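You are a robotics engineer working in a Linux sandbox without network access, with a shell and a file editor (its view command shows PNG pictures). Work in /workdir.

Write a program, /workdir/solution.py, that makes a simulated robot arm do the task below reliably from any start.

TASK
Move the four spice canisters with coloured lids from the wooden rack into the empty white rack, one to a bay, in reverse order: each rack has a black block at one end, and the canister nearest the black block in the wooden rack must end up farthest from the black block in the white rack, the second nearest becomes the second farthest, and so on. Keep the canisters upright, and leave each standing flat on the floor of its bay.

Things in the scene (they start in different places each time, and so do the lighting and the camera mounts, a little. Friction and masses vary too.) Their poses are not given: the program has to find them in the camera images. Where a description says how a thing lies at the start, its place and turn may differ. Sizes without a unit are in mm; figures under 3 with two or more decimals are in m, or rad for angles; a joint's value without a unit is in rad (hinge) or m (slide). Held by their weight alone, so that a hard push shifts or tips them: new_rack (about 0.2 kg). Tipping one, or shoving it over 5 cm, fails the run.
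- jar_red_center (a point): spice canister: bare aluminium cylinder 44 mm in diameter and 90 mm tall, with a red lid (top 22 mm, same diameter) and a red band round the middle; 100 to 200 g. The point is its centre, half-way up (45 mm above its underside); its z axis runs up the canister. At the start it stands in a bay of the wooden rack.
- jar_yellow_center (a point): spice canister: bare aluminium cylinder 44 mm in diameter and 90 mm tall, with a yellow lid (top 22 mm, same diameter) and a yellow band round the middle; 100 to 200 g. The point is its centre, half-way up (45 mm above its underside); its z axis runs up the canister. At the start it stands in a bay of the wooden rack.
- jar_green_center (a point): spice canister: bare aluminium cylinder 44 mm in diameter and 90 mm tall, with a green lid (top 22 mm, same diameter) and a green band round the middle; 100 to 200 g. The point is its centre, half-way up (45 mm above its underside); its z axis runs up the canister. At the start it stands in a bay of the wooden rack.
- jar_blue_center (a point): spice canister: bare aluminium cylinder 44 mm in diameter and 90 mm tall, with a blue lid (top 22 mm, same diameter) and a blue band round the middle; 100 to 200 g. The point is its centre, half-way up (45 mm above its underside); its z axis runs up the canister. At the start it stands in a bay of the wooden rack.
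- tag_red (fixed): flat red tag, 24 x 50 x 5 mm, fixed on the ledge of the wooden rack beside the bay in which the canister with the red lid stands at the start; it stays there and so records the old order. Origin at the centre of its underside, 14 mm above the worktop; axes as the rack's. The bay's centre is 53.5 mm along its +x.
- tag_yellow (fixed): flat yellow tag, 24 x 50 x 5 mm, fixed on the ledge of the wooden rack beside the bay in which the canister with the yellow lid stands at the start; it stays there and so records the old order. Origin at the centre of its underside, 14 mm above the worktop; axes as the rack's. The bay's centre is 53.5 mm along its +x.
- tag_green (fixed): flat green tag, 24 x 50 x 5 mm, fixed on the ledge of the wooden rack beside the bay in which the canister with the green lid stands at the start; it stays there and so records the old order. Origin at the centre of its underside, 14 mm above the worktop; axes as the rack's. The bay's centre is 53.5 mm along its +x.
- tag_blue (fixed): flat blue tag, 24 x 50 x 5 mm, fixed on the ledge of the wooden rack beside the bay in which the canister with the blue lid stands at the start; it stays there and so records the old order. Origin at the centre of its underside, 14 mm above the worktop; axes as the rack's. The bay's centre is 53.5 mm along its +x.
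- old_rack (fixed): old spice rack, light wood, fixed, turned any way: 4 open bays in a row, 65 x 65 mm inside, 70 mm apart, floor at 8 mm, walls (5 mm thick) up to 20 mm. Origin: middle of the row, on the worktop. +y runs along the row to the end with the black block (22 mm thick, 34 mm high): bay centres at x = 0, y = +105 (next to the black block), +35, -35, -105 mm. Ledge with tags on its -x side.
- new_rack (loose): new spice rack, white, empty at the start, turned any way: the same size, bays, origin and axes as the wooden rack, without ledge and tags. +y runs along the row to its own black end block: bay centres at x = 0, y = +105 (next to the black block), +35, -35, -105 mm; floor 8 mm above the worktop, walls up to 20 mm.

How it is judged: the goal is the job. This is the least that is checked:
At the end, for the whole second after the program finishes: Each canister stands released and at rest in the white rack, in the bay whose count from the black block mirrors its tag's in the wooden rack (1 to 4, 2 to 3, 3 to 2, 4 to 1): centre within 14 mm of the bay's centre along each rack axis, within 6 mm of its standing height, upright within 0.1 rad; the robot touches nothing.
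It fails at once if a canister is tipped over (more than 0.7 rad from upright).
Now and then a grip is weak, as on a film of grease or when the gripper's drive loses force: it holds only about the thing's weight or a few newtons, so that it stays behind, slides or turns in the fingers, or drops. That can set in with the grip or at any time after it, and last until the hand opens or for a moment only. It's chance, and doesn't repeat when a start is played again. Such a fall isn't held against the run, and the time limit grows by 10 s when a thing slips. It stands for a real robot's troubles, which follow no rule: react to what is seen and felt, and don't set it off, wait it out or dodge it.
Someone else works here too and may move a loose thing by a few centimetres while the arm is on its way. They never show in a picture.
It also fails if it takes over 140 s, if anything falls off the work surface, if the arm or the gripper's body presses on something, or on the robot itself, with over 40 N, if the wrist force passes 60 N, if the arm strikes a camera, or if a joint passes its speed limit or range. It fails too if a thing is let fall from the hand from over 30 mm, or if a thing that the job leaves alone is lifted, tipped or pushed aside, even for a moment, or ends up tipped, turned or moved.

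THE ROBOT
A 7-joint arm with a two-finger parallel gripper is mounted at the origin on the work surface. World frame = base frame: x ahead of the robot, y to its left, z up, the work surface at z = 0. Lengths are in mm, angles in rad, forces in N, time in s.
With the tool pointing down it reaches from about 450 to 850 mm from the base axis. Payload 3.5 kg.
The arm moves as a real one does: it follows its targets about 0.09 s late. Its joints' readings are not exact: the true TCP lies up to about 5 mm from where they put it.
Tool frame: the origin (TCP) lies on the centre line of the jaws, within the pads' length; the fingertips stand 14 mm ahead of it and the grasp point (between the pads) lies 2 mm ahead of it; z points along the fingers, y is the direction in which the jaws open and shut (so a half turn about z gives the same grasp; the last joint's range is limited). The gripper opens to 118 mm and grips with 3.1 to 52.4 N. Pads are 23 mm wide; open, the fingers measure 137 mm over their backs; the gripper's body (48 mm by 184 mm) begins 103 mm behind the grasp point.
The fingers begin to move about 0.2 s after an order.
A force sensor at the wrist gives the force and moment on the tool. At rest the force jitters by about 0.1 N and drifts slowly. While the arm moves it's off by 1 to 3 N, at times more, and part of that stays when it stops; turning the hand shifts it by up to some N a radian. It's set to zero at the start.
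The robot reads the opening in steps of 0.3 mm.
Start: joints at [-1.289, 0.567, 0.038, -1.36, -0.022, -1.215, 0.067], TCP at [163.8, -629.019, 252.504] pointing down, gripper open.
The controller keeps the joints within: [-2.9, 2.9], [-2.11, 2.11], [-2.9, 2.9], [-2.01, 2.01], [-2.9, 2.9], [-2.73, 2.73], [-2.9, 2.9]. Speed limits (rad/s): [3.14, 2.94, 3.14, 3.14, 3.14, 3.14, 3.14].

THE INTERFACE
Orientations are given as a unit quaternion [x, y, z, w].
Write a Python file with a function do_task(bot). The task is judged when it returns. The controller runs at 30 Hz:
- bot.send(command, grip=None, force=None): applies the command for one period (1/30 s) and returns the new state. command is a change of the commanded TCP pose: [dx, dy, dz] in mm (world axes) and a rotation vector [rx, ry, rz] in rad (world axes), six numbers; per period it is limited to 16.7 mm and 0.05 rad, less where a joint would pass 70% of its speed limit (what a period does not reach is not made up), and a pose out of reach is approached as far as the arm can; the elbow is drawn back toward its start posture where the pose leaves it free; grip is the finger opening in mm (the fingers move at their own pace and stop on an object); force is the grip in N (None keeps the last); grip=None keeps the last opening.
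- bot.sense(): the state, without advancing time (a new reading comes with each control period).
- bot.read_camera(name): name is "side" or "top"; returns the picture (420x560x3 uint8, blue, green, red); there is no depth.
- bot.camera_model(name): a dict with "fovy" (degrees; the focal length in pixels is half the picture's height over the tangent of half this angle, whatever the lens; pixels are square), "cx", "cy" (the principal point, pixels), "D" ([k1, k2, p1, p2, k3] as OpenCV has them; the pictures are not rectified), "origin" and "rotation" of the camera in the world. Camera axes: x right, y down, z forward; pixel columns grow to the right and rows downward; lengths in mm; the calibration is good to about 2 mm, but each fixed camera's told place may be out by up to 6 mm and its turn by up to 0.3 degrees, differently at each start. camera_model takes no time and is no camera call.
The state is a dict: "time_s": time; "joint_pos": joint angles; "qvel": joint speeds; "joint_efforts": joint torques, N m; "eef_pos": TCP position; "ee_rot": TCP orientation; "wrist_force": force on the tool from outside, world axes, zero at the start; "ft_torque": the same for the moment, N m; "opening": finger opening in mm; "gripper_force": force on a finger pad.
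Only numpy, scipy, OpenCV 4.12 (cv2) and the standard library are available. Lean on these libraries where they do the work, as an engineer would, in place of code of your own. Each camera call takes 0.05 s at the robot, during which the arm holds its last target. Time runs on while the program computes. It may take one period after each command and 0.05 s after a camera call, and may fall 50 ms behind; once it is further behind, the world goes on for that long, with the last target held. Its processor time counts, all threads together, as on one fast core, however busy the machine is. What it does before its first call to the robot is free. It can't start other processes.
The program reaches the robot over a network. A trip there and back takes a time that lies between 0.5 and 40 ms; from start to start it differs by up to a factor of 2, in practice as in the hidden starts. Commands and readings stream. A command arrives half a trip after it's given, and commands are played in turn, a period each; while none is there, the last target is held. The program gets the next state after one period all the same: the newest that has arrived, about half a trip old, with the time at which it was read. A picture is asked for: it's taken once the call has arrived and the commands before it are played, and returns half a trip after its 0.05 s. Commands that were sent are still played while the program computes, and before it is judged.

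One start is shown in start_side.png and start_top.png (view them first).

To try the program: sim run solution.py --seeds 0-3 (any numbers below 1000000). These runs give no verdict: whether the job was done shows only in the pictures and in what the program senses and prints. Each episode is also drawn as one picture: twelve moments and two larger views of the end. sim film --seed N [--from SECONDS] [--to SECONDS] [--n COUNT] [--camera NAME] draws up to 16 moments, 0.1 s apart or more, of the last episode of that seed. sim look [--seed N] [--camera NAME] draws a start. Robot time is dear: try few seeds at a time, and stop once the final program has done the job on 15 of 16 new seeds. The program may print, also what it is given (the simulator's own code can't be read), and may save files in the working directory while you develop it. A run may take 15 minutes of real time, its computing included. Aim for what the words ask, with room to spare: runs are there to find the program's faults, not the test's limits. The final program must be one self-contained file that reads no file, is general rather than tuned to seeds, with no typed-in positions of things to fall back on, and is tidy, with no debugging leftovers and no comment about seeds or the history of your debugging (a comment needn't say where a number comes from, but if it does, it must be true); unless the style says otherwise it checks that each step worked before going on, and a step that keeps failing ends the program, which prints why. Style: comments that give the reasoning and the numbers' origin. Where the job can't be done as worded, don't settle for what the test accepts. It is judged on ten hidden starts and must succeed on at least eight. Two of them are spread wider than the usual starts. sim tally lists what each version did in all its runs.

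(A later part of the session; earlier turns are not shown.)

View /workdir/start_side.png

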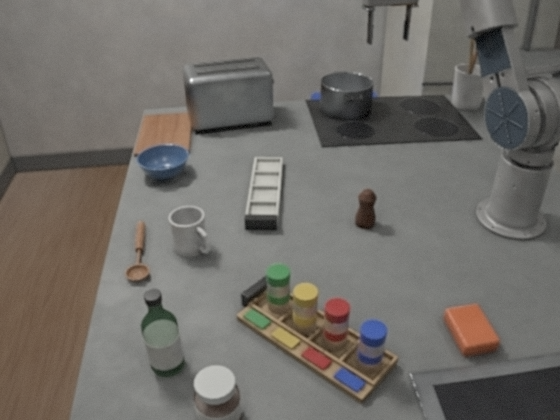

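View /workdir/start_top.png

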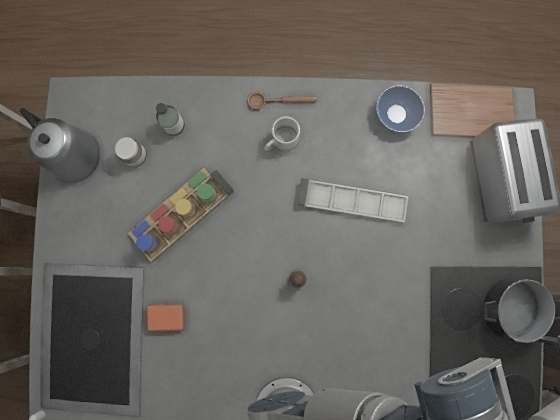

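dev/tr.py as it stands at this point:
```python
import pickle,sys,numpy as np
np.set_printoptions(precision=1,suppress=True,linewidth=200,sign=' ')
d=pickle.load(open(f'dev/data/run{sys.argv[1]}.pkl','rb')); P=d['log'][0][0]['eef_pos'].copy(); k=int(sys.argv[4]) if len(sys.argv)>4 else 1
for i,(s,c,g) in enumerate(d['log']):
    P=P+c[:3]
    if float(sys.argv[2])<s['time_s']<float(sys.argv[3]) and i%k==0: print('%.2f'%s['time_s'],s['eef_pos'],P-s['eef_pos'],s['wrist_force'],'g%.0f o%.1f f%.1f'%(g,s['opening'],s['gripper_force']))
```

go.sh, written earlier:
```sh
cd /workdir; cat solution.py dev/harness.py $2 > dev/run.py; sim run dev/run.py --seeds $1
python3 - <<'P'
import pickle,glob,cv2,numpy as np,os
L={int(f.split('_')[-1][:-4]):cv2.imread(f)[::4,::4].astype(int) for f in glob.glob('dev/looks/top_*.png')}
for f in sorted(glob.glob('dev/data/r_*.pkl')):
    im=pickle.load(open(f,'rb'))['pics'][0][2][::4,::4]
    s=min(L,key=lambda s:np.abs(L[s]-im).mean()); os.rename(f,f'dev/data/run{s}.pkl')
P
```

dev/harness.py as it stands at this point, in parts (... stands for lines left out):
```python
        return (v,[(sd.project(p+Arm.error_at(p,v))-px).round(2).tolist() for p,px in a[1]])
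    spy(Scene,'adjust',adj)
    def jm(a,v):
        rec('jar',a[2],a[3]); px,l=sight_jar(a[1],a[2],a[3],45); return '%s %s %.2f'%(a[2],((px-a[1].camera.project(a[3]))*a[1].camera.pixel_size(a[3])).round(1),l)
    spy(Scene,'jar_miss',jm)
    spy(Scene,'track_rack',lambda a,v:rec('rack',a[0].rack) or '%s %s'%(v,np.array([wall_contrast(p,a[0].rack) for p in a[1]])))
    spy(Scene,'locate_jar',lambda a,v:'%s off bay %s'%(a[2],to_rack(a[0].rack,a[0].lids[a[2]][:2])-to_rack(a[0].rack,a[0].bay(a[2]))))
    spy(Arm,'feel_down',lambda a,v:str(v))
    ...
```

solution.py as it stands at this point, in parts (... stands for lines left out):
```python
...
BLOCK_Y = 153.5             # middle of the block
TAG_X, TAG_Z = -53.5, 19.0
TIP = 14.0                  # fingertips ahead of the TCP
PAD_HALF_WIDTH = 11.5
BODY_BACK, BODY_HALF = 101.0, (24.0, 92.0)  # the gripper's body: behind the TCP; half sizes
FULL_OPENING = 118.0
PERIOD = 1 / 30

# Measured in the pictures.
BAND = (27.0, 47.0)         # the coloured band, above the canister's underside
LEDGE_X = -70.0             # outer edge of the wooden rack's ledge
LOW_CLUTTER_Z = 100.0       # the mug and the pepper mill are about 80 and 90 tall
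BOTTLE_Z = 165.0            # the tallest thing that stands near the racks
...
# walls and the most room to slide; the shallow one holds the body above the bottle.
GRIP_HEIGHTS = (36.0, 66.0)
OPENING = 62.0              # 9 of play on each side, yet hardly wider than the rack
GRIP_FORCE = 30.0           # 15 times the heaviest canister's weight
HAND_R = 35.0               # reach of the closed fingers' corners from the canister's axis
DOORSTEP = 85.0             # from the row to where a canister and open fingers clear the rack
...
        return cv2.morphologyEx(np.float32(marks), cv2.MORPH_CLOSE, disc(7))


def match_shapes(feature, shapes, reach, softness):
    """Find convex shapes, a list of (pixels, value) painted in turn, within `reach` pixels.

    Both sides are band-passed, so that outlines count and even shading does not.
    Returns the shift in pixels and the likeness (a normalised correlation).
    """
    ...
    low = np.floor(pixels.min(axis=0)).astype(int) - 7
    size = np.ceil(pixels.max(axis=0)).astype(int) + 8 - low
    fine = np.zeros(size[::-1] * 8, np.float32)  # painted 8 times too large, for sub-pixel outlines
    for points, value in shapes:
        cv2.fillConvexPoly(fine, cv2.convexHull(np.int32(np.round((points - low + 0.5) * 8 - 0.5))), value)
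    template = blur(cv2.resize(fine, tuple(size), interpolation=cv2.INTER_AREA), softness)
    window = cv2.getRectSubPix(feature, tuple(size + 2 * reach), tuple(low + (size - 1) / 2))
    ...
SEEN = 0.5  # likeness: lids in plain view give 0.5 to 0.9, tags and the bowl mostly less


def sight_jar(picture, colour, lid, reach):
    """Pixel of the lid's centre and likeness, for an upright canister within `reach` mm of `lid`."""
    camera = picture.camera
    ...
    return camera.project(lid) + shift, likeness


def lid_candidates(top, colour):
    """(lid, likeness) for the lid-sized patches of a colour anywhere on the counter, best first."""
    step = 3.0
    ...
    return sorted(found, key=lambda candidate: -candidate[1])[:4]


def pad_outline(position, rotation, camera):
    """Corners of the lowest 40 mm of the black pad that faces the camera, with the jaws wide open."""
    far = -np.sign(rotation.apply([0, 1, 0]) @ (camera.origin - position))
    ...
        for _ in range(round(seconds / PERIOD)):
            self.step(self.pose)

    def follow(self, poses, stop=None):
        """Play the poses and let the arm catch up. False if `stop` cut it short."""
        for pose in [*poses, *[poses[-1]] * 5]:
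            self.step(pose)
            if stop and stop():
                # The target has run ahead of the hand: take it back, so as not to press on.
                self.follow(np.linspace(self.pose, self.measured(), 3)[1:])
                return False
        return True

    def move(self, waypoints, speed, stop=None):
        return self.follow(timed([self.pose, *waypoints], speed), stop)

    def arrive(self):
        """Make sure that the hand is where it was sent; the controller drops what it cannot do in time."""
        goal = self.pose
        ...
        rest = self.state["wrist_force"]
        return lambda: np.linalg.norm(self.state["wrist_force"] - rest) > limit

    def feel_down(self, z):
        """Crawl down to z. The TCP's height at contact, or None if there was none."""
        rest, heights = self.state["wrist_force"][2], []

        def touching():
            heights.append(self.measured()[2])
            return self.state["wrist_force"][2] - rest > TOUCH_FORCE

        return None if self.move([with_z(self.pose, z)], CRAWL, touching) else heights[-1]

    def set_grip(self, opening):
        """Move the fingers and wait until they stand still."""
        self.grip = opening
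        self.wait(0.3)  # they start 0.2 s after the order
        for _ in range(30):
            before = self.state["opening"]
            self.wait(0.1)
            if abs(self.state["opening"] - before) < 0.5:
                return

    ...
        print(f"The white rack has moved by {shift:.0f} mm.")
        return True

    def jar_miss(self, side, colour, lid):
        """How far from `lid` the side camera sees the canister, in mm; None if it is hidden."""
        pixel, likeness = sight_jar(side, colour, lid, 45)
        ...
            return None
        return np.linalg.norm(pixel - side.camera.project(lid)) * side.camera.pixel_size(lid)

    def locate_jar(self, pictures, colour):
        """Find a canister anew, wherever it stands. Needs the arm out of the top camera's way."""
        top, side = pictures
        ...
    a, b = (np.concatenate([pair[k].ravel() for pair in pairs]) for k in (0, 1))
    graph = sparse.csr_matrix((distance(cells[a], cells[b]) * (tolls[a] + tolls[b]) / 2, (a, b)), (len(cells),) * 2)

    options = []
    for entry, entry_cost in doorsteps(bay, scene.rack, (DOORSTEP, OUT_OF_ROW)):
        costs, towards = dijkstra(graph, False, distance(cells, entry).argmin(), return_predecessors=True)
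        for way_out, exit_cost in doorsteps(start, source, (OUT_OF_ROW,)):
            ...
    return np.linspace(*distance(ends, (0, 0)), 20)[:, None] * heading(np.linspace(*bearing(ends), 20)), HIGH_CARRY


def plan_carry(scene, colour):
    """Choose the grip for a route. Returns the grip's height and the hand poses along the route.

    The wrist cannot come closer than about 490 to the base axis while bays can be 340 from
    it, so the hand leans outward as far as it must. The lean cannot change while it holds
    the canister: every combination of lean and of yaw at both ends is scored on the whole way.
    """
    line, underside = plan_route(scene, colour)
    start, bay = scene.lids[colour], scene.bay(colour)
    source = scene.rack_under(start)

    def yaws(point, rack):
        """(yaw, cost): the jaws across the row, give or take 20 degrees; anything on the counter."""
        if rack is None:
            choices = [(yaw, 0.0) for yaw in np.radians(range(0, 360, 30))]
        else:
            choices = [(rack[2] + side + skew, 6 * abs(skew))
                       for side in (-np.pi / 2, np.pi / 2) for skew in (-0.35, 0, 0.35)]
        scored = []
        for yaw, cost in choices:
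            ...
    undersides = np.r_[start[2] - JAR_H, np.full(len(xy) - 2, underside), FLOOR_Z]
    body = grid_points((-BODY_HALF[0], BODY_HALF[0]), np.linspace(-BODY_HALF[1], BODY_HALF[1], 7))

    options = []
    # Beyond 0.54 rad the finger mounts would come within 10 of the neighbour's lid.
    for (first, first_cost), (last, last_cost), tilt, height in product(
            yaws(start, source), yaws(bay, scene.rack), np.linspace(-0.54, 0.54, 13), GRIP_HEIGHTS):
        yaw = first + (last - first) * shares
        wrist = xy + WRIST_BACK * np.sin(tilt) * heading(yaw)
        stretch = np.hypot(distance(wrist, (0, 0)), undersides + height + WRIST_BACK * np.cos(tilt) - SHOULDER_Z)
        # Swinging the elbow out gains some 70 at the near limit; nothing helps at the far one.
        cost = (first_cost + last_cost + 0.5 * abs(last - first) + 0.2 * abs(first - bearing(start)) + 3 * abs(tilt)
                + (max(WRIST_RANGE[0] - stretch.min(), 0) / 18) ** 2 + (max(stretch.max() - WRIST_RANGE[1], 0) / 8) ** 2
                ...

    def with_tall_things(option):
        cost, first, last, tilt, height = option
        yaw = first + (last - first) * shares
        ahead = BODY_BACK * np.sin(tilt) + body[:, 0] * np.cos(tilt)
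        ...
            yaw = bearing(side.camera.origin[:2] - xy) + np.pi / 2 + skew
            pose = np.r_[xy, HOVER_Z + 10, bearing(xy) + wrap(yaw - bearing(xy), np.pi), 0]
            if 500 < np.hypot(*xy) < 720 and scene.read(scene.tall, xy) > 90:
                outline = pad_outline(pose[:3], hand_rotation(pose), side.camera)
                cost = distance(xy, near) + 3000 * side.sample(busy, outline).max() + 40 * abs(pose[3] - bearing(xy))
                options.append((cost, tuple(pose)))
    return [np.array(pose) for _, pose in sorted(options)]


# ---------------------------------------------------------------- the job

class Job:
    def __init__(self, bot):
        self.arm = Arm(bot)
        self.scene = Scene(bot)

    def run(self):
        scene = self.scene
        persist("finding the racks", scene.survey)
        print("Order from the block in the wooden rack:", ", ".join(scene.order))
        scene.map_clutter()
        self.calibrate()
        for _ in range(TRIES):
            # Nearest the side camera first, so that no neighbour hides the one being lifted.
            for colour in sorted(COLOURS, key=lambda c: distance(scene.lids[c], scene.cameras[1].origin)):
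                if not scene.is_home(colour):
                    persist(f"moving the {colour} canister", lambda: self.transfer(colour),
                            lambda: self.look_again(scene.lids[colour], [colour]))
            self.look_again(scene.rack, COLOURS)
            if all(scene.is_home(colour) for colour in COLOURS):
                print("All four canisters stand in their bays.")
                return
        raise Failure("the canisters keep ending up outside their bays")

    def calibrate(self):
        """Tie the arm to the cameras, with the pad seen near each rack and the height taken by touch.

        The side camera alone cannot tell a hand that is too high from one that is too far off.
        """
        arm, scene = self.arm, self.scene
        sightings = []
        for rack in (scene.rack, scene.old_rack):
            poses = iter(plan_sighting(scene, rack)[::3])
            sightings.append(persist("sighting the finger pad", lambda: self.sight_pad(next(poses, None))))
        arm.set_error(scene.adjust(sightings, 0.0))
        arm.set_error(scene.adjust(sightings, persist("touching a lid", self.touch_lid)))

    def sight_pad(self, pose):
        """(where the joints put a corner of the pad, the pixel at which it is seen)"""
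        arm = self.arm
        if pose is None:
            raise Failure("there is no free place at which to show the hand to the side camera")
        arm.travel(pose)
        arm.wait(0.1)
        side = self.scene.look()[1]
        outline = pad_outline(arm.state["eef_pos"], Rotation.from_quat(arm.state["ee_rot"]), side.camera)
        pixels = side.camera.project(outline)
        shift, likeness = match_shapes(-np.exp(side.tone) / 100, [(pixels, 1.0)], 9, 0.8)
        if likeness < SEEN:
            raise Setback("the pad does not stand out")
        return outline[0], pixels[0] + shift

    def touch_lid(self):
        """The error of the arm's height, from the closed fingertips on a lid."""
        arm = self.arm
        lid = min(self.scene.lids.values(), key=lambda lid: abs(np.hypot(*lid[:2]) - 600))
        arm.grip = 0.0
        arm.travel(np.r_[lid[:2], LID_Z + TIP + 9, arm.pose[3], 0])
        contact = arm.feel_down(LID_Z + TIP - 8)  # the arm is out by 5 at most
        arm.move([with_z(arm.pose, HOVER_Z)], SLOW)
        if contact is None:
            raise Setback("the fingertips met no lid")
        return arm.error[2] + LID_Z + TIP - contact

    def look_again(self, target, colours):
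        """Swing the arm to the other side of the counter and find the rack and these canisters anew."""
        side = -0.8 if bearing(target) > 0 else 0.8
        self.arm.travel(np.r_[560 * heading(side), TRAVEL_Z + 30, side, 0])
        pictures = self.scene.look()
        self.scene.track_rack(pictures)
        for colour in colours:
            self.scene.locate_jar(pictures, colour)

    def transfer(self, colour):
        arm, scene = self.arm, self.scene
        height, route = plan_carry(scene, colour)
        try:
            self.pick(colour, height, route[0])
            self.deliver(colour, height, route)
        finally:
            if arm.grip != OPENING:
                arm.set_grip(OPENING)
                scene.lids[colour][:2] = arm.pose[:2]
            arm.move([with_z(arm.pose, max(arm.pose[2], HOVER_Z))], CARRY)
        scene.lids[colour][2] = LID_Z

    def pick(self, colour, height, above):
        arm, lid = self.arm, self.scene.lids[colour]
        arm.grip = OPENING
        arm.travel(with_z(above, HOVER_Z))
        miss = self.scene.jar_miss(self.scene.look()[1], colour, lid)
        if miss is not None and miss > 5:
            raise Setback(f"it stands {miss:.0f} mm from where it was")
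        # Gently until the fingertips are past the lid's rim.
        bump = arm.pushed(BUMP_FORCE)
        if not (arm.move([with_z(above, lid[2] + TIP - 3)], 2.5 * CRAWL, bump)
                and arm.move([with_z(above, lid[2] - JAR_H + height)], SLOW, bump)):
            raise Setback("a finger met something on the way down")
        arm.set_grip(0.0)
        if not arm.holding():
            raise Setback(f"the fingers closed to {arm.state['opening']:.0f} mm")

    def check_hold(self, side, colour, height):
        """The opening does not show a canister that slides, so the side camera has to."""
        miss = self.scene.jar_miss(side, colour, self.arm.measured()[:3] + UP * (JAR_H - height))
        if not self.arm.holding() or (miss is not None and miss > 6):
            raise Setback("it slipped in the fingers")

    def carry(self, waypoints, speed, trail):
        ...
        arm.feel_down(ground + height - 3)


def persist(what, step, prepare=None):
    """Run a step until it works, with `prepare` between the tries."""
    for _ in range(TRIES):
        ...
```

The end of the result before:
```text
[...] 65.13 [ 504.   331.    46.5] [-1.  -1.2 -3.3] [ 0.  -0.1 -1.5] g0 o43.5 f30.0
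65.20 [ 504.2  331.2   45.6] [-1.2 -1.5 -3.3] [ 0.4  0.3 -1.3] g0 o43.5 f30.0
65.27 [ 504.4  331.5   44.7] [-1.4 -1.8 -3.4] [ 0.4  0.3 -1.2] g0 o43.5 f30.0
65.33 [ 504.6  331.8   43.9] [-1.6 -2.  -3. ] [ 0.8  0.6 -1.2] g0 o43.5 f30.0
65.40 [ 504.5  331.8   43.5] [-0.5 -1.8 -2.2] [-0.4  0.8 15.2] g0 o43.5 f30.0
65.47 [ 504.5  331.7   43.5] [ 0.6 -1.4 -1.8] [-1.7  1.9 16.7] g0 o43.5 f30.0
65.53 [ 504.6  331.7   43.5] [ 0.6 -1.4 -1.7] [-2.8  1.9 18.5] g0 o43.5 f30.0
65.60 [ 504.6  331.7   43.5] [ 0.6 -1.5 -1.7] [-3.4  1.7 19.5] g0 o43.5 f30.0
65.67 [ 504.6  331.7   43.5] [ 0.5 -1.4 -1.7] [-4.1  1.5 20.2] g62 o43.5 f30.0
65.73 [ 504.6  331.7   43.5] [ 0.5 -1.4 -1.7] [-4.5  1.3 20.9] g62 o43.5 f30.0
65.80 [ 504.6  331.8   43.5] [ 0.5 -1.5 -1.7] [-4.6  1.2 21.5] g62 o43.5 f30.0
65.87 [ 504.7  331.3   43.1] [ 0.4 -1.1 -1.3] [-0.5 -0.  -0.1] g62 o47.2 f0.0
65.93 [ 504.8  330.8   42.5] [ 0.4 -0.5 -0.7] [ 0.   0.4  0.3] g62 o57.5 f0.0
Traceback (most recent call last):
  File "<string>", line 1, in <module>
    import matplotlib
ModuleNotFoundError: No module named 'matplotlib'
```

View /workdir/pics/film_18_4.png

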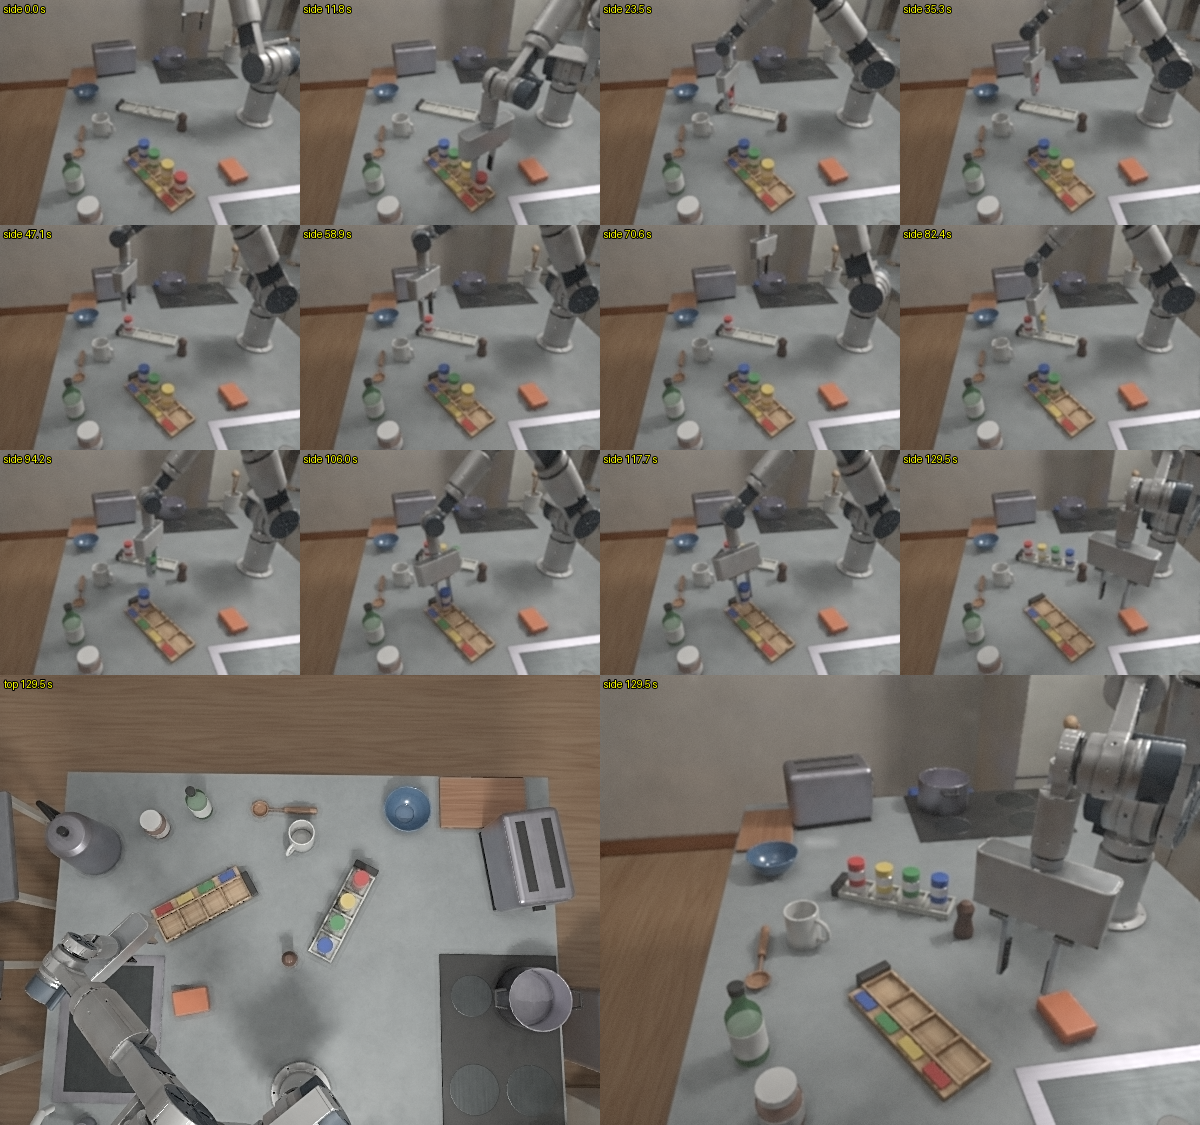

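```bash
cd /workdir; python3 dev/tr.py 4 33.0 33.8 3;python3 dev/tr.py 4 38.6 39.6 3; cat > dev/v.py <<'E'
import sys,pickle; sys.path.insert(0,'.')
from solution import *
def load(s):
    d=pickle.load(open(f'dev/data/run{s}.pkl','rb')); cams=[]
    for m,(K,D,o,R) in zip(d['models'],d['cams']):
        c=Camera(m); c.origin=o; c.R=R; cams.append(c)
    return d,cams
def zoom(im,c,w,k,pts=()):
    t=cv2.resize(cv2.getRectSubPix(im,(w,w),tuple(c)),None,fx=k,fy=k,interpolation=cv2.INTER_CUBIC)
    for q in pts: cv2.circle(t,tuple(np.int32(((q-c+(w-1)/2+.5)*k-.5).round())),1,(255,255,0),-1)
    return t
if __name__=='__main__':
    d,cams=load(sys.argv[1]); T=[]
    for i in(5,7):
        n,st,im=d['pics'][i]; o=pad_outline(st['eef_pos'],Rotation.from_quat(st['ee_rot']),cams[1]); px=cams[1].project(o)
        sh,l=match_shapes(-np.exp(Picture(cams[1],im).tone)/100,[(px,1.)],9,.8); print(sh,l); T.append(zoom(im,px.mean(0),60,12,px+sh))
    J=[zoom(d['pics'][n-1][2],cams[1].project(a[1]-UP*30),80,3,cams[1].project(a[1]+RIM[::2])) for k,n,_,a in d['ev'] if k=='jar']
    J=(J+[J[0]*0]*30)[:30]
    cv2.imwrite('dev/z.png',np.vstack([np.hstack(T)]+[np.hstack(J[i:i+6]) for i in range(0,30,6)]))
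E
python3 dev/v.py 4
```

View /workdir/dev/z.png

```text
33.02 [ 598.1 -152.9   45.4] [ 0.3  0.3  0.3] [ 0.3 -0.1 -0.1] g0 o62.1 f0.0
33.12 [ 598.3 -152.9   45.3] [ 0.1  0.3  0.4] [ 0.3 -0.1  0.1] g0 o62.1 f0.0
33.23 [ 598.  -152.8   45. ] [ 0.5  0.2  0.8] [ 0.2 -0.2 -0. ] g0 o58.3 f0.0
33.33 [ 597.6 -152.7   44.7] [ 0.8  0.1  1. ] [ 0.3  0.1  1.4] g0 o43.5 f30.0
33.42 [ 597.8 -152.8   44.7] [ 0.7  0.2  1. ] [ 0.4  0.  -1.6] g0 o43.5 f30.0
33.52 [ 598.1 -152.7   45.2] [ 0.4  0.1  1. ] [ 1.  -0.1 -0.9] g0 o43.5 f24.2
33.62 [ 598.  -152.7   46. ] [ 0.5  0.1  7.2] [-0.1  0.1 -1.6] g0 o43.5 f23.1
33.73 [ 598.3 -152.9   51.1] [  0.1   0.3  11.1] [ 1.2  0.3 -1.4] g0 o43.5 f23.1
38.63 [ 602.3 -155.1   50.6] [ 0.   0.3 -2.3] [ 0.4  0.1 -1. ] g0 o43.5 f23.1
38.73 [ 602.3 -155.1   49.2] [ 0.   0.3 -2.3] [ 0.4  0.1 -1.3] g0 o43.5 f23.1
38.83 [ 602.3 -155.1   47.8] [ 0.   0.3 -2.3] [-0.1  0.  -1.4] g0 o43.5 f23.1
38.93 [ 602.3 -155.1   46.4] [ 0.   0.3 -2.3] [ 0.2 -0.2 -1.4] g0 o43.5 f23.1
39.03 [ 602.3 -155.1   45. ] [ 0.   0.3 -2.3] [ 0.1 -0.  -1. ] g0 o43.5 f23.1
39.13 [ 602.5 -155.3   43.9] [-0.2  0.4 -2.5] [ 0.1  0.1  2.2] g0 o43.5 f23.1
39.23 [ 602.6 -155.3   42.5] [-0.3  0.5 -1.8] [-0.  -0.   2.2] g0 o43.5 f23.1
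39.33 [ 602.4 -155.2   41.6] [-0.1  0.4 -0.9] [ 0.3 -0.3  1.9] g0 o43.5 f23.1
39.43 [ 602.4 -155.2   41.5] [-0.1  0.4 -0.7] [ 0.3 -0.2  2. ] g0 o43.5 f23.1
39.53 [ 602.4 -155.2   41.4] [-0.   0.3 -0.7] [ 0.3 -0.2  1.8] g0 o43.5 f23.1
[0.62297097 0.2942425 ] 0.7133563
[-1.15084335 -0.16315894] 0.71579415
```

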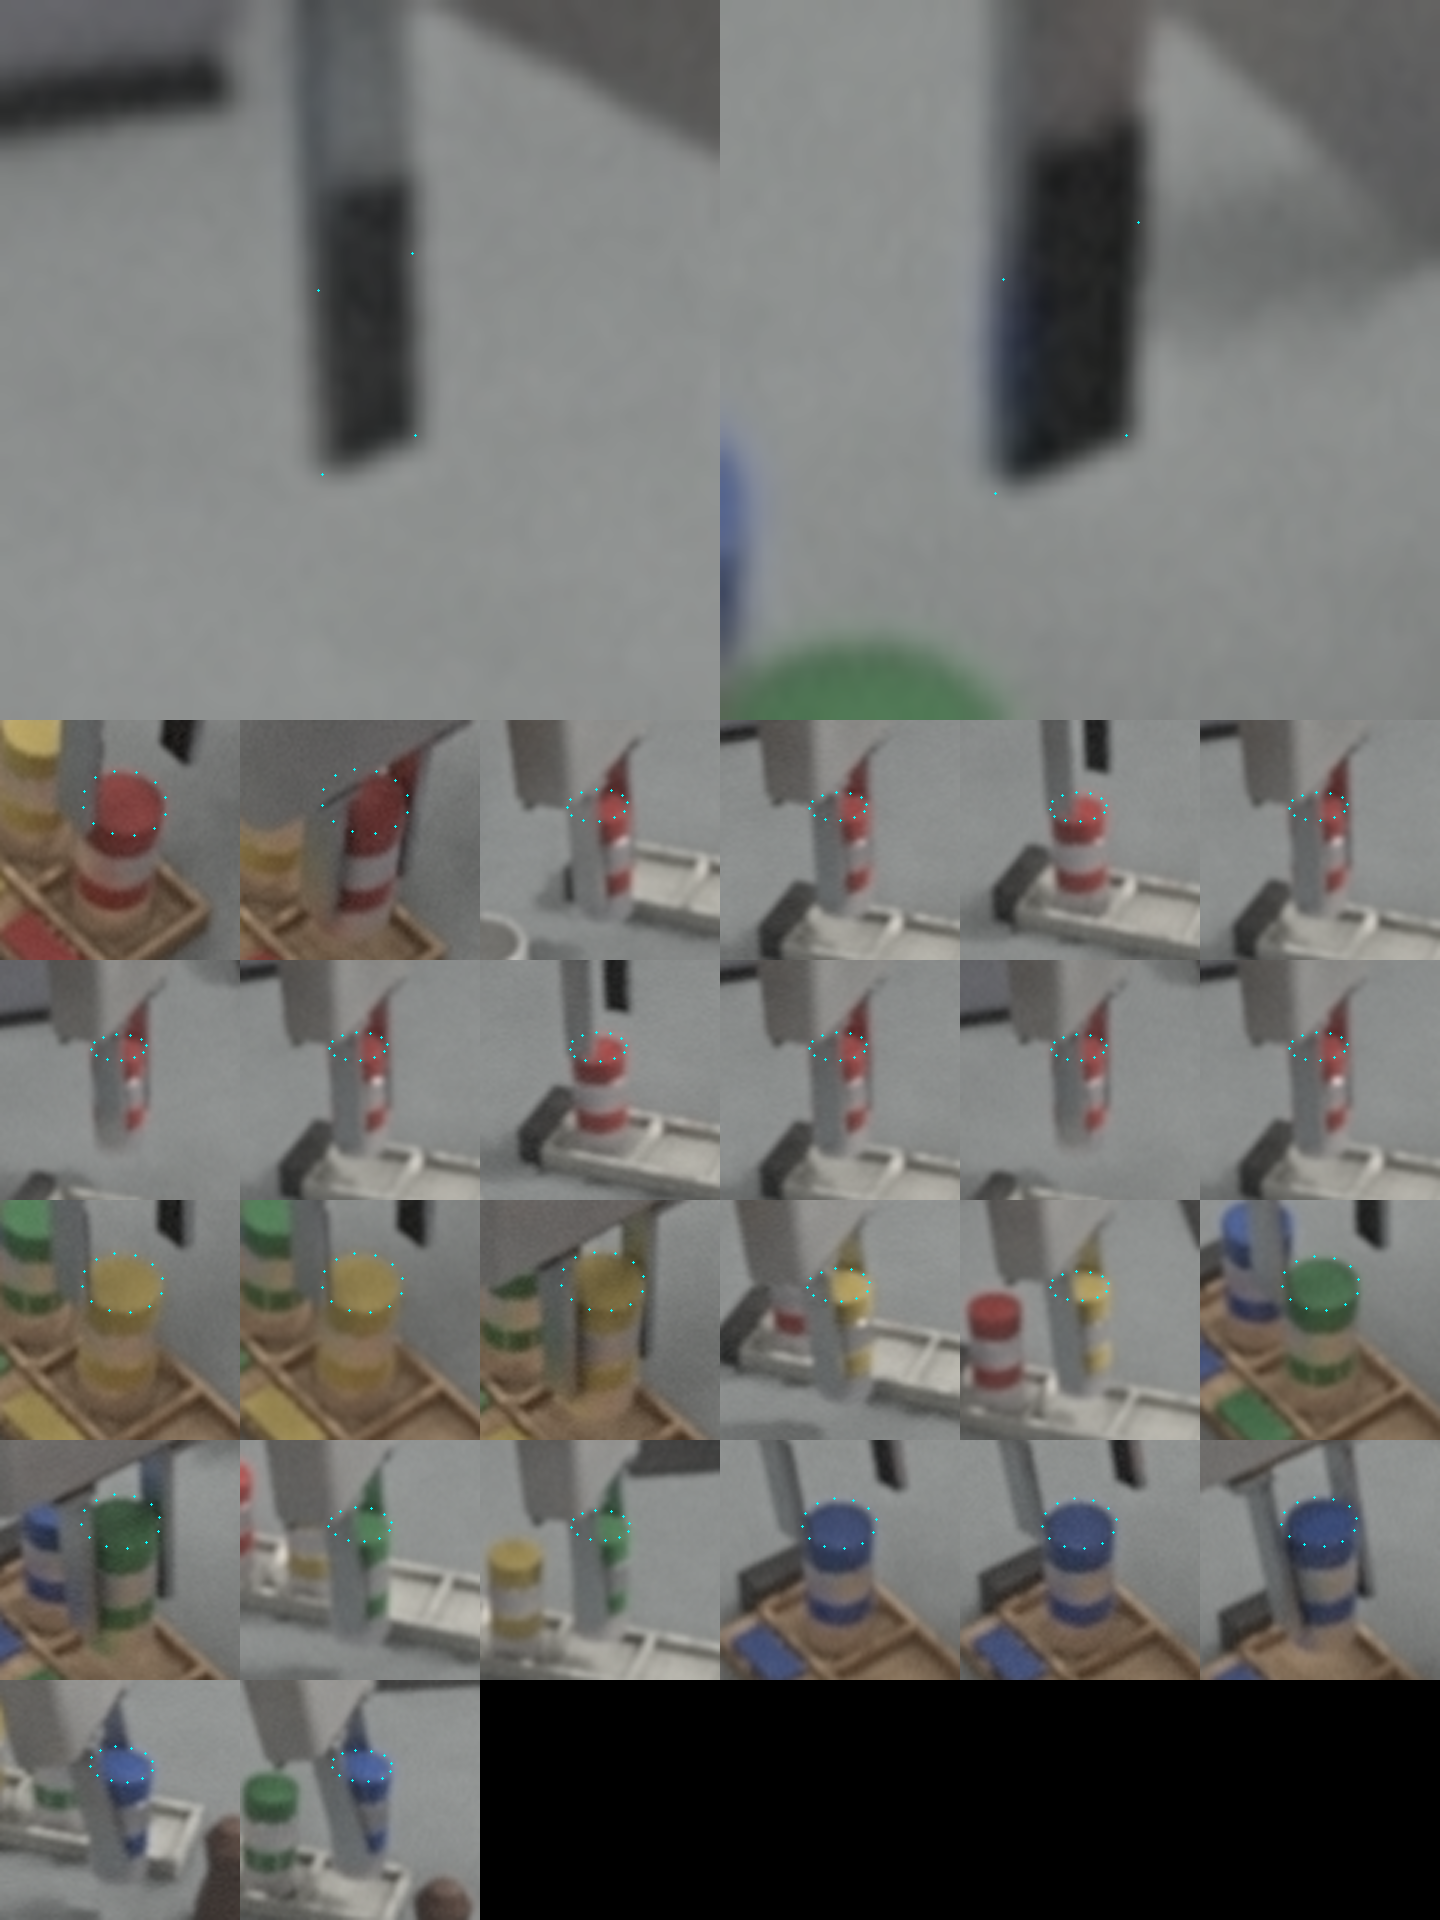

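```bash
cd /workdir; python3 - <<'E'
s=open('solution.py').read()
def rep(a,b):
    global s
    assert s.count(a)==1,a
    s=s.replace(a,b)
def between(a,b,new):
    global s
    i=s.index(a); j=s.index(b,i); s=s[:i]+new+s[j:]
rep("PAD_HALF_WIDTH = 11.5\n","PAD_HALF_WIDTH, FINGER_THICKNESS = 11.5, 9.5\n")
rep("LEDGE_X = -70.0 ","PAD_LENGTH = 56.0           # the black pad, from the fingertip up\nLEDGE_X = -70.0 ")
rep('''def match_shapes(feature, shapes, reach, softness):
    """Find convex shapes, a list of (pixels, value) painted in turn, within `reach` pixels.

''','''def match_shapes(feature, shapes, reach, softness, covers=()):
    """Find convex shapes, a list of (pixels, value) painted in turn, within `reach` pixels.

    `covers` are the outlines of whatever hides part of them.
''')
rep("    for points, value in shapes:\n","    for points, value in [*shapes, *((cover, 0.0) for cover in covers)]:\n")
between("def sight_jar","def lid_candidates",'''def sight_jar(picture, colour, lid, reach, covers=()):
    """Pixel of the lid's centre and likeness, for an upright canister within `reach` mm of `lid`."""
    camera = picture.camera

    def section(low, high):
        return camera.project(np.vstack([lid + RIM + UP * (h - JAR_H) for h in (low, high)]))

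    # The top catches the most light. The cameras blur colour by about 1.2 pixels.
    shapes = [(section(*BAND), 0.5), (section(BAND[1], JAR_H), 0.0),
              (section(JAR_H - LID_H, JAR_H), 0.7), (section(JAR_H, JAR_H), 1.0)]
    shift, likeness = match_shapes(picture.chroma[colour], shapes, int(reach / camera.pixel_size(lid)) + 2, 1.2,
                                   [camera.project(cover) for cover in covers])
    return camera.project(lid) + shift, likeness


''')
between("def pad_outline","# -----",'''class HandShape:
    """Corners of the gripper's parts; the near and far fingers are those from a camera."""

    def __init__(self, position, rotation, opening, camera):
        def box(half_width, ys, zs):
            return position + rotation.apply(list(product((-half_width, half_width), ys, zs)))

        near = np.sign(rotation.apply([0, 1, 0]) @ (camera.origin - position))
        finger = opening / 2 + np.array([0, FINGER_THICKNESS])
        self.near_finger = box(PAD_HALF_WIDTH, near * finger, (TIP, -BODY_BACK))
        self.far_finger = box(PAD_HALF_WIDTH, -near * finger, (TIP, TIP - PAD_LENGTH - 15))
        self.far_pad = box(PAD_HALF_WIDTH, (-near * finger[0],), (TIP, TIP - PAD_LENGTH))
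        self.body = box(BODY_HALF[0], (-BODY_HALF[1], BODY_HALF[1]), (-BODY_BACK, -2 * BODY_BACK))


def sight_pad(picture, hand):
    """Shift in pixels, and likeness, of the black pad that faces the camera."""
    # The metal finger behind the pad is about a third as much darker than the counter.
    shapes = [(picture.camera.project(hand.far_finger), 0.35), (picture.camera.project(hand.far_pad), 1.0)]
    return match_shapes(-np.exp(picture.tone) / 100, shapes, 9, 0.8)


''')
between("    def follow","    def move",'''    def follow(self, poses, stop=None):
        """Play the poses and let the arm catch up. False if `stop` cut it short."""
        for pose in [*poses, *[poses[-1]] * 5]:
            self.step(pose)
            if stop and stop():
                return False
        return True

    def back_off(self):
        """After a contact: the target has run ahead of the hand, so take it back, and 1 mm up."""
        here = self.measured()
        self.follow(np.linspace(self.pose, with_z(here, here[2] + 1), 3)[1:])

''')
between("    def feel_down","    def set_grip",'''    def feel_down(self, z):
        """Crawl down to z. The TCP's height at contact, or None if there was none."""
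        forces, heights = [], []

        def touching():
            forces.append(self.state["wrist_force"][2])
            heights.append(self.measured()[2])
            # Against the recent past, as the sensor drifts. A canister that slides in a weak
            # grip gives only a small step, which therefore counts if it lasts three periods.
            rise = np.subtract(forces[-3:], np.median(forces[-20:]))
            return rise[-1] > TOUCH_FORCE or rise.min() > SOFT_TOUCH_FORCE

        if self.move([with_z(self.pose, z)], CRAWL, touching):
            return None
        self.back_off()
        return heights[-1]

''')
rep("TRIES = 4","SOFT_TOUCH_FORCE = 1.3      # at a crawl the sensor jitters by only about 0.2\nTRIES = 4")
between("    def jar_miss","    def locate_jar",'''    def jar_miss(self, side, colour, lid, arm):
        """How far from `lid` the side camera sees a canister at the hand, in mm; None if it is hidden."""
        pose = arm.measured()
        hand = HandShape(pose[:3], hand_rotation(pose), arm.state["opening"], side.camera)
        pixel, likeness = sight_jar(side, colour, lid, 45, (hand.near_finger, hand.body))
        if likeness < 0.4:  # lower than SEEN, because the fingers shade and mirror it
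            return None
        return np.linalg.norm(pixel - side.camera.project(lid)) * side.camera.pixel_size(lid)

''')
rep("pad_outline(pose[:3], hand_rotation(pose), side.camera)","HandShape(pose[:3], hand_rotation(pose), FULL_OPENING, side.camera).far_pad")
between("        outline = pad_outline(arm","    def touch_lid",'''        hand = HandShape(arm.state["eef_pos"], Rotation.from_quat(arm.state["ee_rot"]), FULL_OPENING, side.camera)
        shift, likeness = sight_pad(side, hand)
        if likeness < SEEN:
            raise Setback("the pad does not stand out")
        return hand.far_pad[0], side.camera.project(hand.far_pad[0]) + shift

''')
s=s.replace("self.sight_pad(","self.show_pad(").replace("def sight_pad(self","def show_pad(self")
rep("def plan_carry(scene, colour):","def plan_carry(scene, colour, held=None):")
rep("""is scored on the whole way.
""","""is scored on the whole way.
    `held` is the (yaw, tilt, height) of a grip that has been taken already.
""")
between("    options = []\n    # Beyond","        yaw = first",'''    # Beyond 0.54 rad the finger mounts would come within 10 of the neighbour's lid.
    grips = [yaws(start, source), np.linspace(-0.54, 0.54, 13), GRIP_HEIGHTS]
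    if held is not None:
        grips = [[(held[0], 0.0)], held[1:2], held[2:]]
    options = []
    for (first, first_cost), tilt, height, (last, last_cost) in product(*grips, yaws(bay, scene.rack)):
''')
between("    def transfer","def persist",'''    def transfer(self, colour):
        """Move one canister, unless it is in its bay; the hand ends open and above the lids."""
        arm, scene = self.arm, self.scene
        if scene.is_home(colour):
            return
        height, route = plan_carry(scene, colour)
        try:
            self.pick(colour, height, route[0])
            Delivery(arm, scene, colour).run(route)
        finally:
            if arm.grip != OPENING:
                arm.set_grip(OPENING)
                scene.lids[colour] = at_height(arm.pose[:2], LID_Z)
            arm.move([with_z(arm.pose, max(arm.pose[2], HOVER_Z))], CARRY)

    def pick(self, colour, height, above):
        arm, lid = self.arm, self.scene.lids[colour]
        arm.grip = OPENING
        arm.travel(with_z(above, HOVER_Z))
        miss = self.scene.jar_miss(self.scene.look()[1], colour, lid, arm)
        if miss is not None and miss > 5:
            raise Setback(f"it stands {miss:.0f} mm from where it was")
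        # Gently until the fingertips are past the lid's rim.
        bump = arm.pushed(BUMP_FORCE)
        if not (arm.move([with_z(above, lid[2] + TIP - 3)], 2 * CRAWL, bump)
                and arm.move([with_z(above, lid[2] - JAR_H + height)], SLOW, bump)):
            arm.back_off()
            raise Setback("a finger met something on the way down")
        arm.arrive()


''')
rep('''# ---------------------------------------------------------------- the job
''','''# ---------------------------------------------------------------- the job

class Delivery:
    """One canister, from closing the fingers on it until it stands again."""

    def __init__(self, arm, scene, colour):
        self.arm, self.scene, self.colour = arm, scene, colour
        self.trail = []
        # Read while the hand is still empty: closing on a standing canister loads the sensor.
        self.empty_force = arm.state["wrist_force"]
        arm.set_grip(0.0)
        self.height = arm.measured()[2] - (scene.lids[colour][2] - JAR_H)

    def run(self, route):
        """Stand the canister in its bay or, after a setback, somewhere safe."""
        if not self.arm.holding():
            raise Setback(f"the fingers closed to {self.arm.state['opening']:.0f} mm")
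        try:
            self.lift(route[0])
            if self.look():
                route = plan_carry(self.scene, self.colour, (*route[0, 3:], self.height))[1]
            self.carry(route, CARRY)
            self.place()
        except Setback:
            self.set_down()
            raise

    def look(self):
        """Check the hold, since the opening does not show sliding. True if the white rack has moved."""
        pictures = self.scene.look()
        moved = self.scene.track_rack(pictures)
        lid = self.arm.measured()[:3] + UP * (JAR_H - self.height)
        miss = self.scene.jar_miss(pictures[1], self.colour, lid, self.arm)
        if not self.arm.holding() or (miss is not None and miss > 7):
            raise Setback("it slipped in the fingers")
        return moved

    def lift(self, pose):
        """Go straight up; only a pull counts as a snag, as the floor may still be pushing."""
        arm = self.arm
        if not arm.move([pose], SLOW, lambda: arm.state["wrist_force"][2] < self.empty_force[2] - 2 * BUMP_FORCE):
            arm.back_off()
            raise Setback("it is stuck")
        self.trail.append(pose)

    def carry(self, waypoints, speed):
        """Move on the level, and stop at a bump, at a change of opening, or when the weight goes."""
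        arm = self.arm
        lightness = 1.0  # the least that a canister weighs
        while True:
            bump, rest, forces = arm.pushed(BUMP_FORCE), arm.state["wrist_force"][2], []

            def trouble():
                self.trail.append(arm.pose)
                forces.append(arm.state["wrist_force"][2] - rest)
                return bump() or not arm.holding() or sum(forces[-6:]) / 6 > lightness

            if arm.move(waypoints, speed, trouble):
                return arm.arrive()
            if bump():
                arm.back_off()
                raise Setback("it bumped into something")
            # The moving sensor's error is as large as the weight, so the camera has the last word.
            arm.wait(0.2)
            self.look()
            lightness *= 1.5
            waypoints = waypoints[distance(waypoints, arm.pose).argmin():]

    def place(self):
        """Look on the doorstep and again above the bay, as the rack may be moved at any time; then lower."""
        arm, scene = self.arm, self.scene
        z, tilt = arm.pose[[2, 4]]
        for _ in range(TRIES + 1):
            self.look()
            turn = wrap(scene.rack[2] + np.pi / 2 - arm.pose[3], np.pi)
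            above = np.r_[scene.bay(self.colour), z, arm.pose[3] + turn - np.clip(turn, -SKEW, SKEW), tilt]
            if distance(arm.pose, above) > 1:
                self.carry(above[None], SLOW)
                continue
            if not arm.move([with_z(above, WALL_Z + 8 + self.height)], SLOW, arm.pushed(TOUCH_FORCE)):
                arm.back_off()
            else:
                contact = arm.feel_down(FLOOR_Z - 5 + self.height)
                if contact is None:
                    raise Setback("no floor was felt under it")
                if contact - self.height < (FLOOR_Z + WALL_Z) / 2:
                    return
            # It met something above the floor: a wall, unless it hangs low in the fingers.
            self.lift(above)
        raise Setback("it does not go into its bay")

    def set_down(self):
        """Stand a badly held canister at the last place on its trail where it can stand."""
        arm, scene = self.arm, self.scene
        if arm.state["opening"] < JAR_R:
            return  # it is gone
        back = np.array([arm.pose, *self.trail[::-1]])
        xy = back[:, :2]
        free = np.minimum(scene.room(xy, self.colour), scene.off_racks(xy)) > OPENING / 2 + 12
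        free[0] |= distance(xy[0], scene.bay(self.colour)) < 8
        free |= distance(xy, xy[-1]) < 1
        if free.argmax() > 0 and not arm.move(back[:free.argmax() + 1], SLOW, arm.pushed(2 * BUMP_FORCE)):
            arm.back_off()
        ground = 0.0 if scene.rack_under(arm.pose) is None else FLOOR_Z
        # It may hang lower in the fingers by any amount, so feel all the way.
        arm.feel_down(ground + self.height - 3)

''')
rep('''                if not scene.is_home(colour):
                    persist(f"moving the {colour} canister", lambda: self.transfer(colour),
                            lambda: self.look_again(scene.lids[colour], [colour]))
''','''                persist(f"moving the {colour} canister", lambda: self.transfer(colour),
                        lambda: self.look_again(scene.lids[colour], [colour]))
''')
rep("for skew in (-0.35, 0, 0.35)","for skew in (-SKEW, 0, SKEW)")
rep("the jaws across the row, give or take 20 degrees;","the jaws about square to the row;")
rep("GRIP_FORCE = 30.0 ","SKEW = 0.35                 # how far from square to a row the jaws still clear the neighbours\nGRIP_FORCE = 30.0 ")
open('solution.py','w').write(s)
h=open('dev/harness.py').read()
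h=h.replace("px,l=sight_jar(a[1],a[2],a[3],45);","p=a[4].measured(); H=HandShape(p[:3],hand_rotation(p),a[4].state['opening'],a[1].camera); px,l=sight_jar(a[1],a[2],a[3],45,(H.near_finger,H.body));").replace("%s %s %.2f'%(a[2],","f%.0f %s %s %.2f'%(a[4].state['gripper_force'],a[2],")
h=h.replace("or '%s %s'%(v,np.array([wall_contrast(p,a[0].rack) for p in a[1]])))","or v and '%s %s'%(v,np.array([wall_contrast(p,a[0].rack) for p in a[1]])))")
open('dev/harness.py','w').write(h)
v=open('dev/v.py').read()
v=v.replace("o=pad_outline(st['eef_pos'],Rotation.from_quat(st['ee_rot']),cams[1]); px=cams[1].project(o)","H=HandShape(st['eef_pos'],Rotation.from_quat(st['ee_rot']),118,cams[1]); px=cams[1].project(np.vstack([H.far_pad,H.far_finger]))").replace("match_shapes(-np.exp(Picture(cams[1],im).tone)/100,[(px,1.)],9,.8)","sight_pad(Picture(cams[1],im),H)")
open('dev/v.py','w').write(v)
E
python3 dev/v.py 4; cp dev/data/run4.pkl dev/data/old4.pkl; bash dev/go.sh 0-2
```

```text
[0.95111558 0.10502695] 0.836652
[-0.7969275  -0.39613828] 0.83104926
seed 0: ran (75.62 s, 2.32 s of it while the program computed)
  peaks (forces smoothed over 0.04 s; joint_speed as a share of its limit): {'wrist_N': 28.1, 'joint_speed': 0.43}
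  printed:
       1.1 adjust (array([0., 0., 0.]), [])
    Order from the block in the wooden rack: red, green, yellow, blue
       6.4 adjust (array([1.01, 0.09, 0.  ]), [[0.21, 0.4], [-0.16, 0.0]])
       8.7 feel_down 113.5856749009982
       9.1 adjust (array([ 0.94,  0.02, -1.59]), [[0.27, 0.51], [-0.21, 0.04]])
       9.2 plan_carry blue h36 z39 tilt 0.45
      10.9 jar_miss f0 blue [-0.5 -0.5] 0.71
      14.3 jar_miss f30 blue [-4.7  1.5] 0.89
      20.0 jar_miss f30 blue [0.3 1.4] 0.83
      21.5 jar_miss f30 blue [-0.7  2.1] 0.80
      23.8 feel_down 43.94949714456714
      25.4 plan_carry yellow h36 z39 tilt 0.27
      28.2 jar_miss f0 yellow [-0.6  0.2] 0.76
      31.5 jar_miss f30 yellow [-3.5  1. ] 0.66
      36.5 jar_miss f30 yellow [-0.6  1. ] 0.83
      38.0 jar_miss f30 yellow [-1.4  1.1] 0.75
      40.3 feel_down 44.47602079088651
      41.9 plan_carry green h36 z39 tilt 0.09
      44.7 jar_miss f0 green [ 1.3 -0.1] 0.72
      48.0 jar_miss f30 green [-2.9  2.4] 0.70
      50.0 jar_miss f30 green [1.6 3.7] 0.74
      51.2 jar_miss f30 green [-1.5 -0.2] 0.71
      52.7 jar_miss f30 green [-0.8  0. ] 0.76
      55.0 feel_down 44.16986062744108
      56.6 plan_carry red h36 z39 tilt 0.36
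      59.4 jar_miss f0 red [0.2 0.1] 0.84
      62.7 jar_miss f30 red [-1.7  0.4] 0.77
      65.3 jar_miss f30 red [-1.6  2.8] 0.85
      66.1 jar_miss f30 red [-0.4  3.9] 0.86
      67.2 jar_miss f30 red [0.1 3.8] 0.86
      69.5 feel_down 45.622151338565175
      74.2 locate_jar red off bay [2.12 3.04]
      74.2 locate_jar yellow off bay [2.41 0.62]
      74.2 locate_jar green off bay [1.67 1.  ]
      74.2 locate_jar blue off bay [3.33 2.22]
    All four canisters stand in their bays.
      74.2 end
seed 1: ran (76.13 s, 2.27 s of it while the program computed)
  peaks (forces smoothed over 0.04 s; joint_speed as a share of its limit): {'wrist_N': 28.59, 'joint_speed': 0.33}
  printed:
       1.1 adjust (array([0., 0., 0.]), [])
    Order from the block in the wooden rack: yellow, red, blue, green
       7.7 adjust (array([ 0.31, -2.29,  0.  ]), [[0.1, -0.18], [-0.17, 0.45]])
       9.8 feel_down 113.4259674201223
      10.2 adjust (array([ 0.27, -2.41, -1.43]), [[0.03, -0.15], [-0.09, 0.6]])
      10.2 plan_carry green h36 z39 tilt 0.09
      12.1 jar_miss f0 green [-0.7  1.7] 0.63
      15.4 jar_miss f30 green [2.6 2.4] 0.72
      18.6 jar_miss f30 green [ 1.6 -1.8] 0.69
      20.1 jar_miss f30 green [ 2.8 -1.2] 0.73
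      22.4 feel_down 44.81040819381641
      24.0 plan_carry blue h36 z39 tilt 0.18
      27.1 jar_miss f0 blue [0.3 0.2] 0.69
      31.0 jar_miss f30 blue [2.6 0.7] 0.76
      34.2 jar_miss f30 blue [ 3.1 -1.3] 0.78
      35.7 jar_miss f30 blue [ 3.7 -2.1] 0.82
      38.0 feel_down 44.50957742517161
      39.6 plan_carry red h36 z39 tilt 0.00
      42.7 jar_miss f0 red [-1.3  0.4] 0.78
      46.0 jar_miss f30 red [2.5 1.7] 0.71
      49.9 jar_miss f30 red [ 3.3 -0.4] 0.78
      51.4 jar_miss f30 red [ 2.5 -1.4] 0.80
      53.6 feel_down 42.17356866638664
      55.2 plan_carry yellow h36 z39 tilt 0.18
      57.8 jar_miss f0 yellow [-0.2 -0.2] 0.85
      61.1 jar_miss f30 yellow [3.6 0. ] 0.86
      65.2 jar_miss f30 yellow [ 5.2 -2.2] 0.75
      67.3 jar_miss f30 yellow [ 4.5 -3.6] 0.72
      69.6 feel_down 42.3458557773658
      74.7 locate_jar red off bay [-3.   -2.87]
      74.7 locate_jar yellow off bay [-0.72 -4.02]
      74.7 locate_jar green off bay [-1.98 -0.05]
      74.7 locate_jar blue off bay [-1.66 -2.33]
    All four canisters stand in their bays.
      74.7 end
seed 2: ran (77.13 s, 2.47 s of it while the program computed)
  peaks (forces smoothed over 0.04 s; joint_speed as a share of its limit): {'wrist_N': 26.01, 'joint_speed': 0.6}; upsets: ['new_rack was moved 19 mm at 2.9 s']
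  printed:
       1.1 adjust (array([0., 0., 0.]), [])
    Order from the block in the wooden rack: green, red, blue, yellow
       6.2 adjust (array([ 1.38, -2.56,  0.  ]), [[-0.19, -0.21], [0.34, 0.1]])
       8.6 feel_down 113.60945120088941
       9.0 adjust (array([ 1.39, -2.9 , -1.61]), [[-0.13, -0.1], [0.28, 0.12]])
       9.1 plan_carry yellow h36 z39 tilt -0.54
      11.7 jar_miss f0 yellow [-1.4 -0. ] 0.78
    The white rack has moved by 19 mm.
      15.1 track_rack True [0.65 0.25]
      15.1 jar_miss f30 yellow [-1.8  0.9] 0.82
      15.1 plan_carry yellow h35 z39 tilt -0.54
      16.3 jar_miss f30 yellow [-1.1  0.4] 0.83
      20.4 jar_miss f30 yellow [-3.5  2.6] 0.85
      21.9 jar_miss f30 yellow [-3.1  2.6] 0.86
      24.2 feel_down 43.63589579408791
      25.8 plan_carry blue h36 z39 tilt 0.18
      29.4 jar_miss f0 blue [-0.7 -0.2] 0.70
      32.8 jar_miss f30 blue [-2.4  1.1] 0.81
      34.6 jar_miss f30 blue [-2.6  1.9] 0.75
      37.4 jar_miss f30 blue [-2.7  2.3] 0.84
      38.4 jar_miss f30 blue [-1.5  1.9] 0.85
      39.4 jar_miss f30 blue [-1.5  1.6] 0.84
      41.8 feel_down 42.43475750526375
      43.4 plan_carry red h36 z39 tilt 0.09
      47.0 jar_miss f0 red [-1.4  0.6] 0.80
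      50.3 jar_miss f30 red [-3.  1.] 0.81
      52.4 jar_miss f30 red [-2.4  2.2] 0.84
      54.1 jar_miss f30 red [-3.   1.4] 0.84
      55.6 jar_miss f30 red [-2.9  2. ] 0.85
      58.0 feel_down 43.170666201755765
      59.6 plan_carry green h36 z39 tilt 0.00
      61.9 jar_miss f0 green [-0.3 -0.4] 0.76
      65.2 jar_miss f30 green [-2.5  1.1] 0.75
      67.6 jar_miss f30 green [-2.5  1.8] 0.86
      69.1 jar_miss f30 green [-2.5  1.9] 0.86
      71.4 feel_down 43.71146712436043
      75.7 locate_jar red off bay [-3.86 -1.36]
      75.7 locate_jar yellow off bay [-5.01 -1.1 ]
      75.7 locate_jar green off bay [-4.23 -0.5 ]
      75.8 locate_jar blue off bay [-4.23 -3.05]
    All four canisters stand in their bays.
      75.8 end
seed 0 drawn, picture: /workdir/pics/film_21_0.png
seed 1 drawn, picture: /workdir/pics/film_21_1.png
seed 2 drawn, picture: /workdir/pics/film_21_2.png
3 run
```

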